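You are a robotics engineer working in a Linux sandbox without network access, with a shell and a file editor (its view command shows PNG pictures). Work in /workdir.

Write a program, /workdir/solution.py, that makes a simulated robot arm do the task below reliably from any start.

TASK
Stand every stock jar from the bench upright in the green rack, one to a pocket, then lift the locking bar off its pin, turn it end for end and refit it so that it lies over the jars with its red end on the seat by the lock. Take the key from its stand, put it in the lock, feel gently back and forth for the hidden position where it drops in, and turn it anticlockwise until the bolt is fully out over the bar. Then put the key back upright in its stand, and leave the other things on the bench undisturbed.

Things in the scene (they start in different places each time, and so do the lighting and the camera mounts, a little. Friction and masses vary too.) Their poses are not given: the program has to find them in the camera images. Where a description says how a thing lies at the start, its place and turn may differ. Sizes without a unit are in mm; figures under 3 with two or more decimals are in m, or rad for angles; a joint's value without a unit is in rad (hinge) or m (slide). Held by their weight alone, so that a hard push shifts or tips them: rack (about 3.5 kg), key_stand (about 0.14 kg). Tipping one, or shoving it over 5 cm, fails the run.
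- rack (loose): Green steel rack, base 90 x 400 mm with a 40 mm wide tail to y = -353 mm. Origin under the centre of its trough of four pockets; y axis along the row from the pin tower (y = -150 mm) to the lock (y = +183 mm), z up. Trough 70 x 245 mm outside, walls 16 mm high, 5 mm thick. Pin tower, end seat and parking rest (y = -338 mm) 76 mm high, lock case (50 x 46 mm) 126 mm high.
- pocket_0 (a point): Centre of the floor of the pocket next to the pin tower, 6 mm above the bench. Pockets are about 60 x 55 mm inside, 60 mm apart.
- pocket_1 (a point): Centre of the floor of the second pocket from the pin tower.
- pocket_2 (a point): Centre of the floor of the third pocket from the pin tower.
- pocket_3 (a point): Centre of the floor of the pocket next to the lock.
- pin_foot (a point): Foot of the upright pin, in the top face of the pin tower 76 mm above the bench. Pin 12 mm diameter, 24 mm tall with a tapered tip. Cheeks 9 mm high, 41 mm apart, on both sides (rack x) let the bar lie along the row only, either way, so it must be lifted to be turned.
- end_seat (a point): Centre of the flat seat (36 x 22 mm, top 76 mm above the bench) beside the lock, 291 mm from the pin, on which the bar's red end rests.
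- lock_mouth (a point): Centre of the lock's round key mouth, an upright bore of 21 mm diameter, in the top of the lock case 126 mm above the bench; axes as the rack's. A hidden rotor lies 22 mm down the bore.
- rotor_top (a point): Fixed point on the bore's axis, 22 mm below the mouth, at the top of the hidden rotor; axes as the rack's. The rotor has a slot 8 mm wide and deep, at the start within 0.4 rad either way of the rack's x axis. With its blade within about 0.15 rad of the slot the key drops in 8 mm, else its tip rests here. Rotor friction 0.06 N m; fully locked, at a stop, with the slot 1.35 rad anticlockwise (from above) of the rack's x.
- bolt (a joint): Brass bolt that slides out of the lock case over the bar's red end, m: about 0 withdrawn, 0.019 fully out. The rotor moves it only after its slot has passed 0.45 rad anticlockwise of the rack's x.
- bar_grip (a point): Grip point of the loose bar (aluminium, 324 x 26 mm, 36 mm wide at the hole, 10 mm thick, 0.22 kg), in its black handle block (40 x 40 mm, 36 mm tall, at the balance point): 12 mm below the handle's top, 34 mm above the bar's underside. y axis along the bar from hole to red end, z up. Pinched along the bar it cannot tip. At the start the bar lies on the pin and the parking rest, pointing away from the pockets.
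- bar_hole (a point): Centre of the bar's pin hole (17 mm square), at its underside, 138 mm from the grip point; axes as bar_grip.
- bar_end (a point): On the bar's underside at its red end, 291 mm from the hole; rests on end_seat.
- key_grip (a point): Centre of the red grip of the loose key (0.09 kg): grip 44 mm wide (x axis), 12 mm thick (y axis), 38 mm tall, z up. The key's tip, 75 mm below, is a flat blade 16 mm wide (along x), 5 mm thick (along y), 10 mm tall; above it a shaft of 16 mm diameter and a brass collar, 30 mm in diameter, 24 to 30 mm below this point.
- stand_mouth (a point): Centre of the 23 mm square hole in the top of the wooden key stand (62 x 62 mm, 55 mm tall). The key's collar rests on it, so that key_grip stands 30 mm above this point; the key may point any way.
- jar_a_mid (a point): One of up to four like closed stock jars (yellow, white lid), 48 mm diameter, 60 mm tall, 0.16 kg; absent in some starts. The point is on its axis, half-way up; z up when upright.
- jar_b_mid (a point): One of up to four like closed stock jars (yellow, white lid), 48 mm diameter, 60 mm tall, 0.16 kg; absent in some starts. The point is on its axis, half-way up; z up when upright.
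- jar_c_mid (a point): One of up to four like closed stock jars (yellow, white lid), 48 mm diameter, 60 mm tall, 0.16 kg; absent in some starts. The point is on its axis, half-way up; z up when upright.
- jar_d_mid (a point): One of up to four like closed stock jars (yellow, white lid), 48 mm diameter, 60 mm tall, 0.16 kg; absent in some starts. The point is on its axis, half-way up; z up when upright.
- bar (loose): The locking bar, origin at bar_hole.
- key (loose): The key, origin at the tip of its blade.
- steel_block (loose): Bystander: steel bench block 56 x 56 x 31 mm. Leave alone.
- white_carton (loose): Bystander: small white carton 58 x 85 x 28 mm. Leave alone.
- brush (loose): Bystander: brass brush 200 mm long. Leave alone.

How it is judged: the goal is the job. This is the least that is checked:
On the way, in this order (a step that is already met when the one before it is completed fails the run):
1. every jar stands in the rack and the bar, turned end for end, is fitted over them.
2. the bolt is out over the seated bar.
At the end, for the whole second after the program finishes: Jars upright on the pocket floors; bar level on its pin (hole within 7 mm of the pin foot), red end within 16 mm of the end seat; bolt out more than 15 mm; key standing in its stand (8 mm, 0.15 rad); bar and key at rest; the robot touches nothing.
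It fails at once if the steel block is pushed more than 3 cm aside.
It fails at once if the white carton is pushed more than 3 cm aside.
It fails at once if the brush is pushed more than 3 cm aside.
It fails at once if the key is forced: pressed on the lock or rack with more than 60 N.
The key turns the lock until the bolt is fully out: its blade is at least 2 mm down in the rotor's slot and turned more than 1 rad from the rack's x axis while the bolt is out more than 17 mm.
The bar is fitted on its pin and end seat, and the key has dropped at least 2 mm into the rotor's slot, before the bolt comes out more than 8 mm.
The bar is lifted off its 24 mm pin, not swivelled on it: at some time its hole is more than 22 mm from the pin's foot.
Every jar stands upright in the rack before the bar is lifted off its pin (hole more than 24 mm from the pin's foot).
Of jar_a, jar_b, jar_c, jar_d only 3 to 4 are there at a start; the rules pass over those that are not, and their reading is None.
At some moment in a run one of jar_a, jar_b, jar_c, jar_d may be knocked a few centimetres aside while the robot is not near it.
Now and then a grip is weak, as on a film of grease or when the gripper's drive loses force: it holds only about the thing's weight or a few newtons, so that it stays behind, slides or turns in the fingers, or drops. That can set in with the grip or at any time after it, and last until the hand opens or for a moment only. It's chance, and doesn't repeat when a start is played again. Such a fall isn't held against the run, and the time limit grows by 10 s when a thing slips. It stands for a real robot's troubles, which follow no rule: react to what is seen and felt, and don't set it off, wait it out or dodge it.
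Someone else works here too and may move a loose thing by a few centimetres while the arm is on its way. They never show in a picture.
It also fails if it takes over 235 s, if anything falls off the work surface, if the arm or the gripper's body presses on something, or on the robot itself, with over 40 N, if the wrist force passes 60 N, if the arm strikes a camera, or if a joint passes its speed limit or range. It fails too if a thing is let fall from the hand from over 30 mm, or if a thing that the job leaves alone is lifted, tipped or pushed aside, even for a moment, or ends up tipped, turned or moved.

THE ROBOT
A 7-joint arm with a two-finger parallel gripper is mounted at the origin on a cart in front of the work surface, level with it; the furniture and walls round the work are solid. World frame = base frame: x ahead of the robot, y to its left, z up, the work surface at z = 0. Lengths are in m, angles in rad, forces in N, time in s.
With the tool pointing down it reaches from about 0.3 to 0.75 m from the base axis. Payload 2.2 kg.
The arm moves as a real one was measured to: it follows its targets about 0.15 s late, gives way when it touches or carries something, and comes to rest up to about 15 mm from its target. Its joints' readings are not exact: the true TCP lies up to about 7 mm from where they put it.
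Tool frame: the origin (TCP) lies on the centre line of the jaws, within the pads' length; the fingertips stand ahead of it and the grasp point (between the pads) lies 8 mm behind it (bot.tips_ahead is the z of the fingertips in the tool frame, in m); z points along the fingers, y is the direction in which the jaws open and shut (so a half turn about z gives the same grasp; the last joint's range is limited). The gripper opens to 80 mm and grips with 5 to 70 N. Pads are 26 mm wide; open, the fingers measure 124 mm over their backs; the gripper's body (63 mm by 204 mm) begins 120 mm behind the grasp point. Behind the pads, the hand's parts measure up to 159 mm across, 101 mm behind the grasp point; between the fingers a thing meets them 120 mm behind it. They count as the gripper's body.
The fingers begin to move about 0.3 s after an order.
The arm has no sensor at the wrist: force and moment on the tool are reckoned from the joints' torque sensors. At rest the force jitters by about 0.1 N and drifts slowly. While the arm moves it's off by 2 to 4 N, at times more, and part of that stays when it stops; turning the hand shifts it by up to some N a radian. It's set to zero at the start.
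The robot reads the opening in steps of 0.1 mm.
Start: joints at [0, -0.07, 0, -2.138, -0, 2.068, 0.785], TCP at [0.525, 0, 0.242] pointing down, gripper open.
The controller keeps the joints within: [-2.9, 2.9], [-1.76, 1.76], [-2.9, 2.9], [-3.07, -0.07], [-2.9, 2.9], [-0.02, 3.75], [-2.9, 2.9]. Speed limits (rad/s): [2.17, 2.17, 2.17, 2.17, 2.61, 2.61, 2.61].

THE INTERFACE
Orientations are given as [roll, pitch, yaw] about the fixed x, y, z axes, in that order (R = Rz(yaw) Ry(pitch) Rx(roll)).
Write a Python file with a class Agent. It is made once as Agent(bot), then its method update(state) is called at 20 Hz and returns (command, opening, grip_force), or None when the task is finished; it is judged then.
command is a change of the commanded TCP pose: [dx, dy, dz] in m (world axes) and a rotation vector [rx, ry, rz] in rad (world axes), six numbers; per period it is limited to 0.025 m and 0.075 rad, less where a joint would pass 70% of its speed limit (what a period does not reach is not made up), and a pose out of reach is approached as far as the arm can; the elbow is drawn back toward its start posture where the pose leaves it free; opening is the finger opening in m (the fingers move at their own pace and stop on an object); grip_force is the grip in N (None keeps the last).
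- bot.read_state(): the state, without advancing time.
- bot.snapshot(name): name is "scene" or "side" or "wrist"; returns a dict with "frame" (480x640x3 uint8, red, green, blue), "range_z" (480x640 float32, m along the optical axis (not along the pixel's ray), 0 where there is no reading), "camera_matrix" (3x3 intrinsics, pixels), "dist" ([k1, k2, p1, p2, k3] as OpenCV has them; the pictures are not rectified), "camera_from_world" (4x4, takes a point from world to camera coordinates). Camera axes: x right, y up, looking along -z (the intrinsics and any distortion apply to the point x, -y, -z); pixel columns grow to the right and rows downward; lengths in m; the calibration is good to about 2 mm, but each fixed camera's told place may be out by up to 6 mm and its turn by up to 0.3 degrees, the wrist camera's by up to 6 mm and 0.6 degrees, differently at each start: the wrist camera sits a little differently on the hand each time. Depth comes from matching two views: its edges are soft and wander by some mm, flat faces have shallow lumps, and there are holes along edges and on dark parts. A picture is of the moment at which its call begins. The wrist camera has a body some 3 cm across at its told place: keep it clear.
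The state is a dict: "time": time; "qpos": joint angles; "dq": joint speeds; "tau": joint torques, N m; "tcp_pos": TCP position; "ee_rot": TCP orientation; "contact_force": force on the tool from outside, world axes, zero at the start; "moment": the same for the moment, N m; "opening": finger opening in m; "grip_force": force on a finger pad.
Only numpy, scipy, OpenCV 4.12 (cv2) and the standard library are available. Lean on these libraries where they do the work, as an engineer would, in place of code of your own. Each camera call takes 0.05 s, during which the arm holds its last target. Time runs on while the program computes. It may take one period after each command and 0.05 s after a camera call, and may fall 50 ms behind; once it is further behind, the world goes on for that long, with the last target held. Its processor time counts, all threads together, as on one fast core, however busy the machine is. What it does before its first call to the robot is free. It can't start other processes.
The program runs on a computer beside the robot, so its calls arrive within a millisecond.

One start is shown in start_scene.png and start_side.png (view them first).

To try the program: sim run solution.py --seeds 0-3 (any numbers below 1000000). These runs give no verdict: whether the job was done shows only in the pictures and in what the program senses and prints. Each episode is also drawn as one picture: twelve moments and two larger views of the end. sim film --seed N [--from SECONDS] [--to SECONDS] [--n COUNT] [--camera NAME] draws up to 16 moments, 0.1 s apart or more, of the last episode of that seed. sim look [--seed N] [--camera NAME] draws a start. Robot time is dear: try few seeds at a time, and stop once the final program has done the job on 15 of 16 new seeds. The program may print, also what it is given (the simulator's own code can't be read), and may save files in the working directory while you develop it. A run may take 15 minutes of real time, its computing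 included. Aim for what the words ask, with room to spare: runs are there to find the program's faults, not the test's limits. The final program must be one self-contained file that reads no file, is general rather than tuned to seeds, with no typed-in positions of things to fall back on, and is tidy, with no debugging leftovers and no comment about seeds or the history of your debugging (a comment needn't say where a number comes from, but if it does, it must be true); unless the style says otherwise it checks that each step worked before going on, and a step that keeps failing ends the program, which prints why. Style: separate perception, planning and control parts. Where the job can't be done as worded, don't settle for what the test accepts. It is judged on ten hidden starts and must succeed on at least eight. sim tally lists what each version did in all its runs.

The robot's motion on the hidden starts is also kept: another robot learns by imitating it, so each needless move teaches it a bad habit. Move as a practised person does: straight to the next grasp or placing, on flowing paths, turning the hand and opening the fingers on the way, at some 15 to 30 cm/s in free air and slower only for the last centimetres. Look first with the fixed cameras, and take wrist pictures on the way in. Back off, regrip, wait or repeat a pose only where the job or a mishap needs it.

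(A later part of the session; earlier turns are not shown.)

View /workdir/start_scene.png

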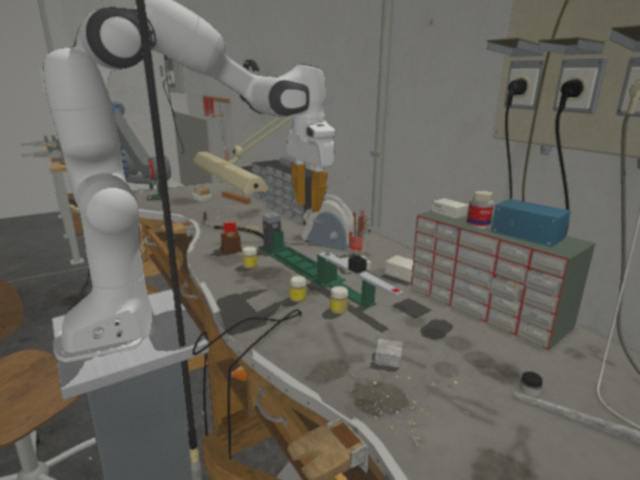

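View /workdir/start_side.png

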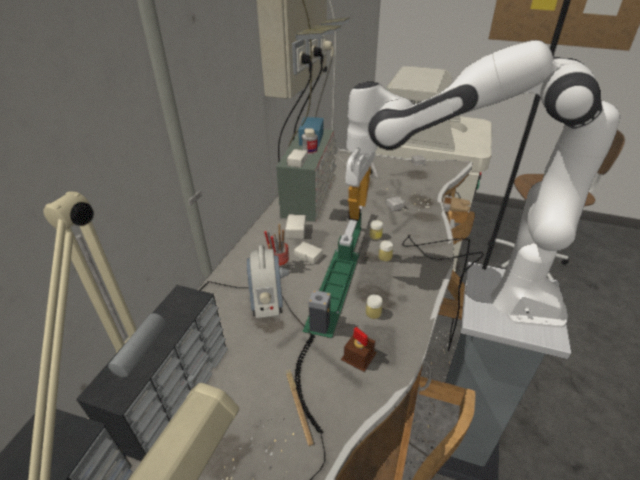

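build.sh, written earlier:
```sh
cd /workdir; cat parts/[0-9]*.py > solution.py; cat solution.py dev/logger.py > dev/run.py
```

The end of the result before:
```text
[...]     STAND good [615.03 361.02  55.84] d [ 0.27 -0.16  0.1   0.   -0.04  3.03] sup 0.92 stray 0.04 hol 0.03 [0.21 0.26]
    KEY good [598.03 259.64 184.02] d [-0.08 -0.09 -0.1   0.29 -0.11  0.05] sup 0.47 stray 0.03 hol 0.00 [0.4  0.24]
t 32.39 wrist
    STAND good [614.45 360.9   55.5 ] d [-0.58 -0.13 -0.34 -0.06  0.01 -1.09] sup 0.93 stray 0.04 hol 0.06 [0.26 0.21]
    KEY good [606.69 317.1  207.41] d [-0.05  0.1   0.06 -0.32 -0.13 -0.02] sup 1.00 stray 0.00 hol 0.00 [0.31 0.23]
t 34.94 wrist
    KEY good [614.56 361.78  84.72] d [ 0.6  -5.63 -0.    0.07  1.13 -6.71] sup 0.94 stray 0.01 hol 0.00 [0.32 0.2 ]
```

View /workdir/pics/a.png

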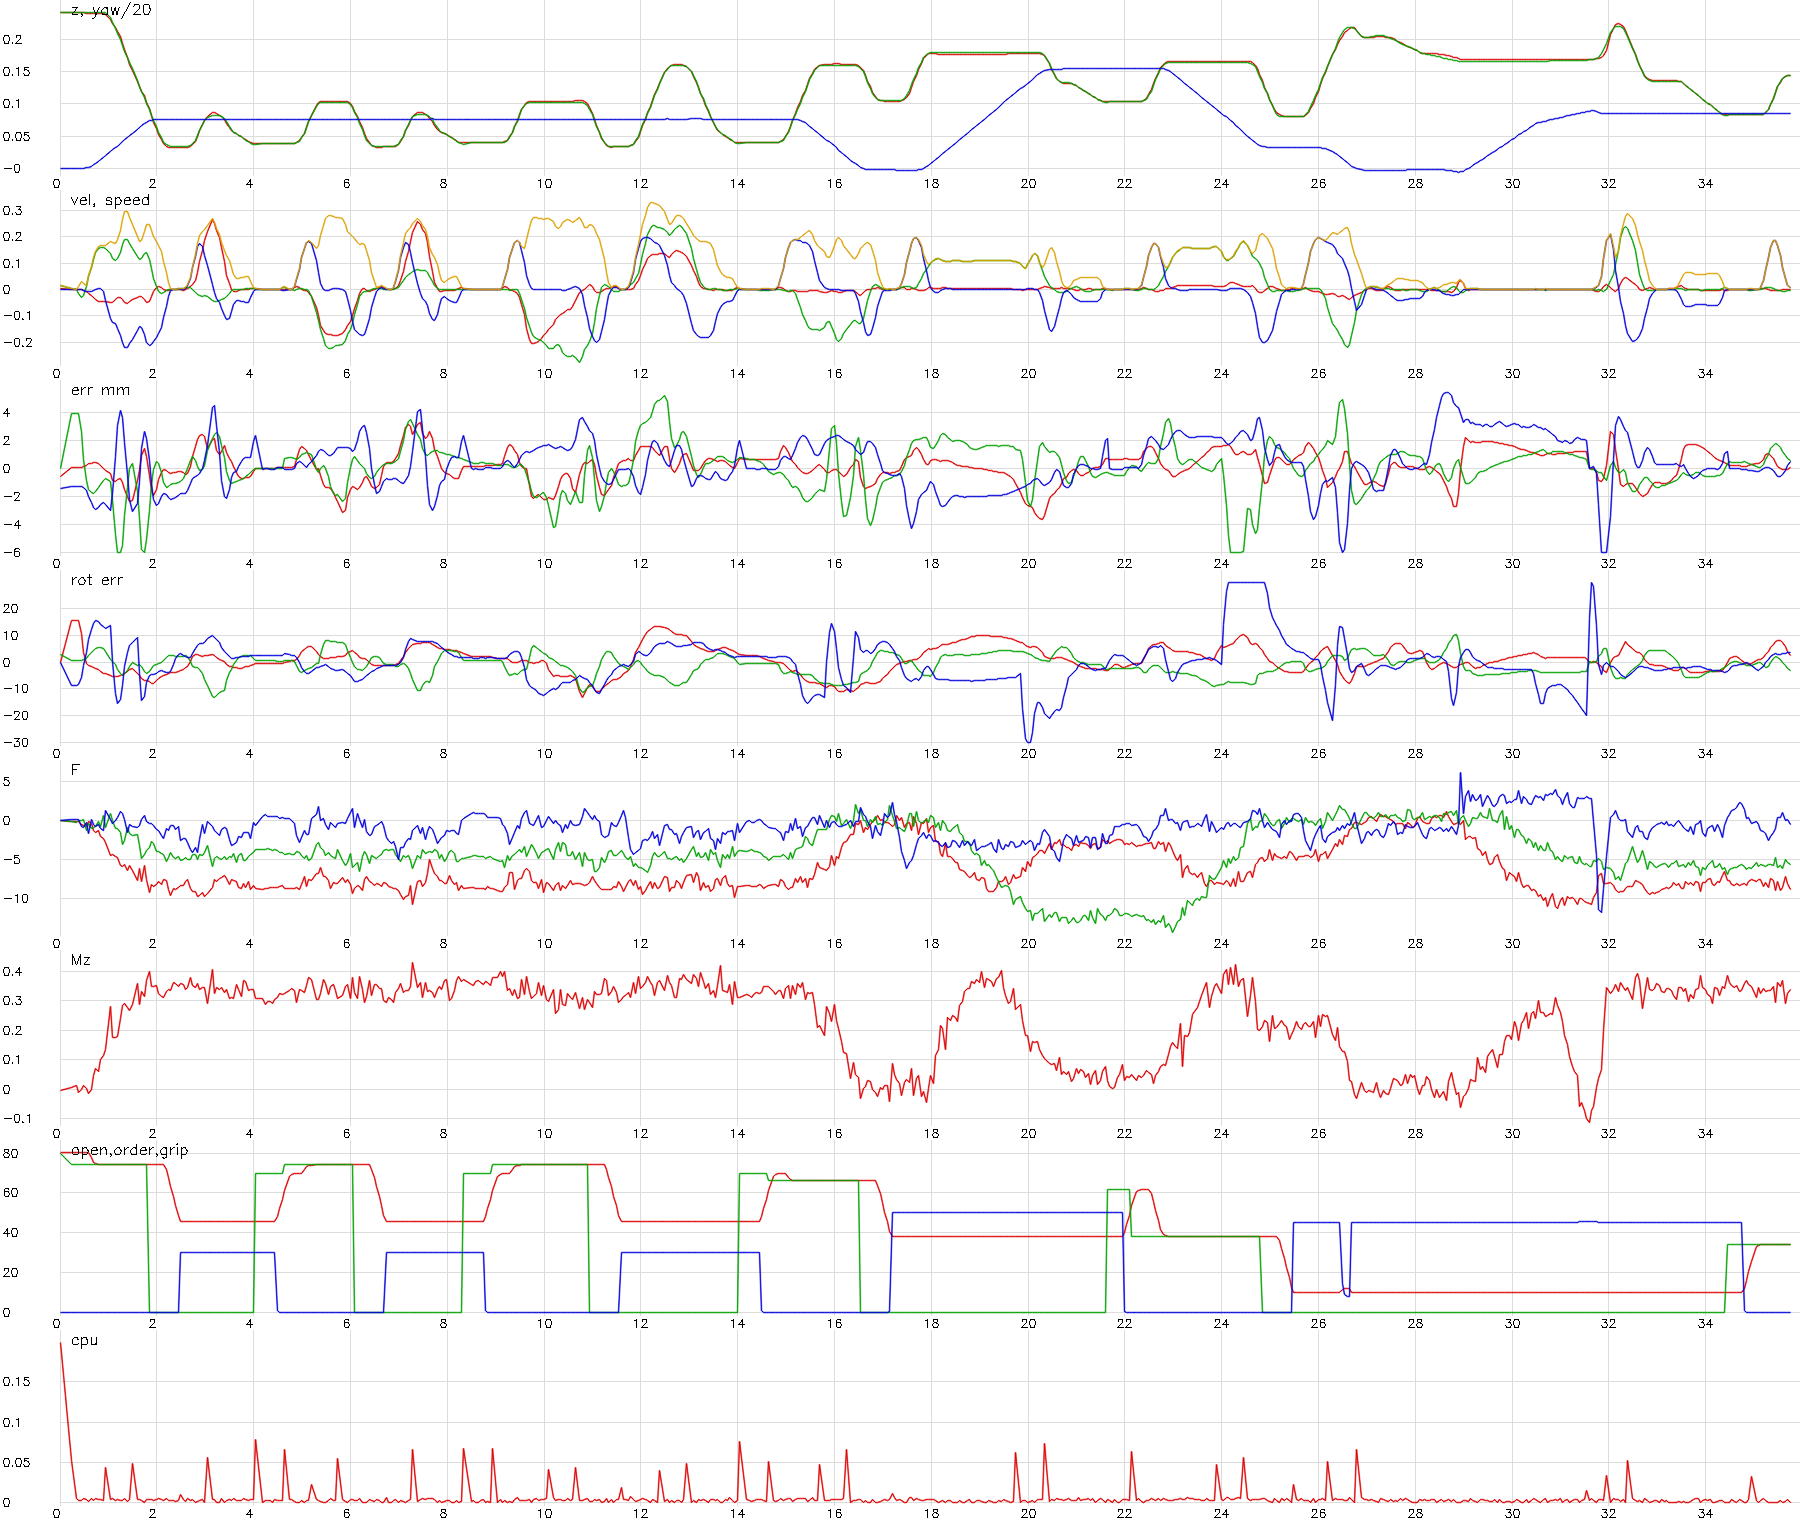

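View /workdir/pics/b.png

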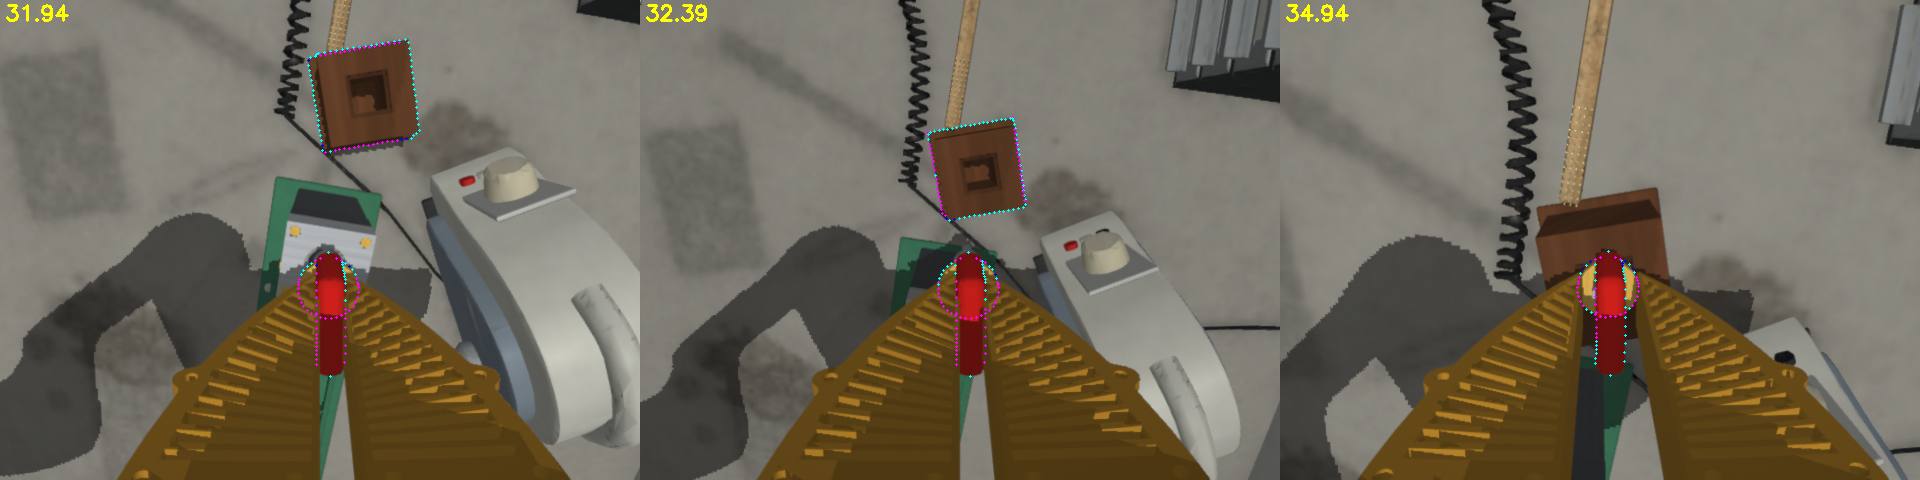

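```bash
cd /workdir; cat > dev/ed.py <<'E'
def sub(f,a,b):
    f='/workdir/parts/'+f+'.py'; s=open(f).read(); assert s.count(a)==1,(s.count(a),a); open(f,'w').write(s.replace(a,b))
E
PYTHONPATH=dev python3 - <<'E'
from ed import sub
sub('5_job','free - 0.3','free - 0.2')
sub('5_job','''        yaw = self.arm.path.goal[5] - 0.06
        self.arm.path.add(Stroke([0, 0, 0, 0, 0, -0.06], self.arm.time))
''','''        yaw = self.arm.path.goal[5]
''')
sub('5_job','''        self.locked = True
''','''        self.locked = True
        self.start_key_turn(LOCKED_ANGLE + BLADE_PLAY / 2, 1.0)
        yield from hand.wait_for_path(early=0.3)
        hand.survey()
''')
E
sh dev/build.sh; sed -i 's/^_TMAX=170/_TMAX=70/' dev/run.py; time sim run dev/run.py --seeds 1-6
```

```text
seed 1: ran (40.68 s, 0.17 s of it while the program computed)
  peaks (forces smoothed over 0.04 s; joint_speed as a share of its limit): {'wrist_N': 8.06, 'joint_speed': 0.45}; upsets: ['jar_b knocked at 35.4 s']
  printed:
    29.5 s, working the lock: the key caught on the lock's mouth
    39.4 s: the job is done
    /workdir/data/run_67439.pkl
seed 2: ran (37.5 s, 0.1 s of it while the program computed)
  peaks (forces smoothed over 0.04 s; joint_speed as a share of its limit): {'wrist_N': 6.02, 'joint_speed': 0.5}; upsets: ['jar_a was moved 19 mm at 1.4 s']
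  printed:
    36.2 s: the job is done
    /workdir/data/run_2939.pkl
seed 3: ran (40.58 s, 0.18 s of it while the program computed)
  peaks (forces smoothed over 0.04 s; joint_speed as a share of its limit): {'wrist_N': 6.08, 'joint_speed': 0.48}; upsets: ['jar_a was moved 25 mm at 6.1 s', 'jar_d knocked at 28.8 s']
  printed:
    39.2 s: the job is done
    /workdir/data/run_78091.pkl
seed 4: ran (40.13 s, 0.23 s of it while the program computed)
  peaks (forces smoothed over 0.04 s; joint_speed as a share of its limit): {'wrist_N': 6.89, 'joint_speed': 0.64}
  printed:
    38.7 s: the job is done
    /workdir/data/run_78294.pkl
seed 5: ran (42.76 s, 0.31 s of it while the program computed)
  peaks (forces smoothed over 0.04 s; joint_speed as a share of its limit): {'wrist_N': 6.68, 'joint_speed': 0.51}
  printed:
    13.1 s, racking a jar: the jar slipped out of the fingers
    41.4 s: the job is done
    /workdir/data/run_84909.pkl
seed 6: ran (42.24 s, 0.19 s of it while the program computed)
  peaks (forces smoothed over 0.04 s; joint_speed as a share of its limit): {'wrist_N': 5.63, 'joint_speed': 0.51}; upsets: ['jar_a knocked at 17.1 s']
  printed:
    40.9 s: the job is done
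    /workdir/data/run_79676.pkl
seed 1 drawn, picture: /workdir/pics/film_18_1.png
seed 2 drawn, picture: /workdir/pics/film_18_2.png
seed 3 drawn, picture: /workdir/pics/film_18_3.png
seed 4 drawn, picture: /workdir/pics/film_18_4.png
seed 5 drawn, picture: /workdir/pics/film_18_5.png
seed 6 drawn, picture: /workdir/pics/film_18_6.png
6 run

real	3m50.955s
user	0m0.040s
sys	0m0.016s
```

```bash
cd /workdir; cat > dev/sum.py <<'E'
import sys
from pt import *
ims=[]
for k in sys.argv[1:]:
    log,shots,fits=load(k); g=lambda k:np.array([l[k] for l in log]); t=g('time')
    weak=[(round(l['time'],2),round(l['grip_force'],1),round(l['opening']*1000,1)) for a,l in zip(log,log[1:]) if l['order']==0 and a['grip_force']>l['grip_force']+2]
    print(k,'weak',weak[:12]); print('   bad',[(round(shots[f[0]]['state']['time'],1),f[1],None if f[3] is None else np.round(f[3][1:4],2).tolist()) for f in fits if shots[f[0]]['name']=='wrist' and (f[3] is None or not Fit(*f[3]).good)])
    s=[s for s in shots if s['name']=='scene'][-1]; r=[f[3][0] for f in fits if f[1]=='RACK' and f[3]][-1]; u=Lens(s,8).pixels(apply(s['camera_from_world'],apply(r,END_SEAT+UP*.02))).astype(int)
    ims.append(cv2.resize(s['frame'][u[1]-30:u[1]+30,u[0]-40:u[0]+40,::-1],(640,480),interpolation=cv2.INTER_CUBIC))
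tile(ims,'pics/c.png')
E
python3 dev/sum.py 67439 2939 78091 78294 84909 79676; python3 dev/pl.py 67439 26 41; python3 dev/shots.py 67439 26 32; sim tally | tail -4
```

View /workdir/pics/c.png

View /workdir/pics/a.png

```text
67439 weak [(25.43, 25.1, 10.6), (25.48, 7.7, 11.6)]
   bad [(5.6, 'JAR', None), (23.6, 'KEY', [0.96, 0.01, 0.3])]
2939 weak [(11.45, 24.1, 45.5)]
   bad [(9.7, 'JAR', None)]
78091 weak []
   bad [(6.3, 'JAR', None), (6.8, 'JAR', [0.99, 0.0, 0.41]), (12.4, 'JAR', None)]
78294 weak []
   bad []
84909 weak [(12.78, 7.9, 46.6), (12.82, 5.5, 47.0)]
   bad [(11.0, 'JAR', None)]
79676 weak []
   bad [(9.7, 'JAR', None), (14.8, 'JAR', None)]
26.02 insert_key/travel/wait | 27.18 insert_key/travel/look | 27.23 insert_key/travel/wait | 27.77 insert_key/travel/look | 27.82 insert_key/lower/wait_for_path/wait | 27.98 insert_key/lower/wait | 29.48 wait_for_path/wait | 30.07 insert_key/travel/wait | 30.18 insert_key/travel/look | 30.23 insert_key/lower/wait_for_path/wait | 30.38 insert_key/lower/wait | 31.88 feel_for_slot/press | 32.42 turn_key/press | 34.83 turn_key/wait_for_path/wait | 35.02 return_key/travel/wait | 35.98 return_key/travel/look | 36.02 return_key/travel/wait | 36.42 return_key/travel/look | 36.48 return_key/lower/wait_for_path/wait | 36.62 return_key/lower/wait | 38.08 return_key/wait_until_open/wait | 38.52 return_key/look | 38.58 wait | 39.38  | t 27.23 wrist
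    RACK good [606.4  137.74   0.6 ] d [-0.35  0.33  0.3   0.04 -0.1  -0.46] sup 0.58 stray 0.00 hol 0.00 [0.11 0.29]
    KEY good [522.73 347.04 220.67] d [-0.4  -0.63 -7.    1.43 -1.15  0.02] sup 1.00 stray 0.00 hol 0.00 [0.28 0.22]
t 27.82 wrist
    RACK good [606.87 137.78   0.6 ] d [ 0.47  0.04  0.01  0.14 -0.17  0.97] sup 0.55 stray 0.00 hol 0.00 [0.14 0.32]
    KEY good [578.85 318.89 217.54] d [ 0.12  0.01 -0.01 -0.03  0.87 -0.05] sup 1.00 stray 0.00 hol 0.00 [0.29 0.24]
t 30.23 wrist
    RACK good [606.67 137.63   0.55] d [-0.2  -0.15 -0.05  0.04 -0.1  -0.82] sup 0.55 stray 0.00 hol 0.00 [0.15 0.33]
    KEY good [581.32 319.03 213.11] d [-0.17 -0.04  0.07  0.01  0.62 -0.03] sup 1.00 stray 0.00 hol 0.00 [0.29 0.23]
version 5, dev/run.py: 1 runs, on seeds 0; peak wrist force 11 N, highest fall 0 mm, largest shift of a thing to be left alone 0 mm
version 6, dev/run.py: 1 runs, on seeds 0; peak wrist force 11 N, highest fall 0 mm, largest shift of a thing to be left alone 0 mm
version 7, dev/run.py: 6 runs, on seeds 1-6; peak wrist force 8 N, highest fall 0 mm, largest shift of a thing to be left alone 0 mm
The program as it stands hasn't run.
```

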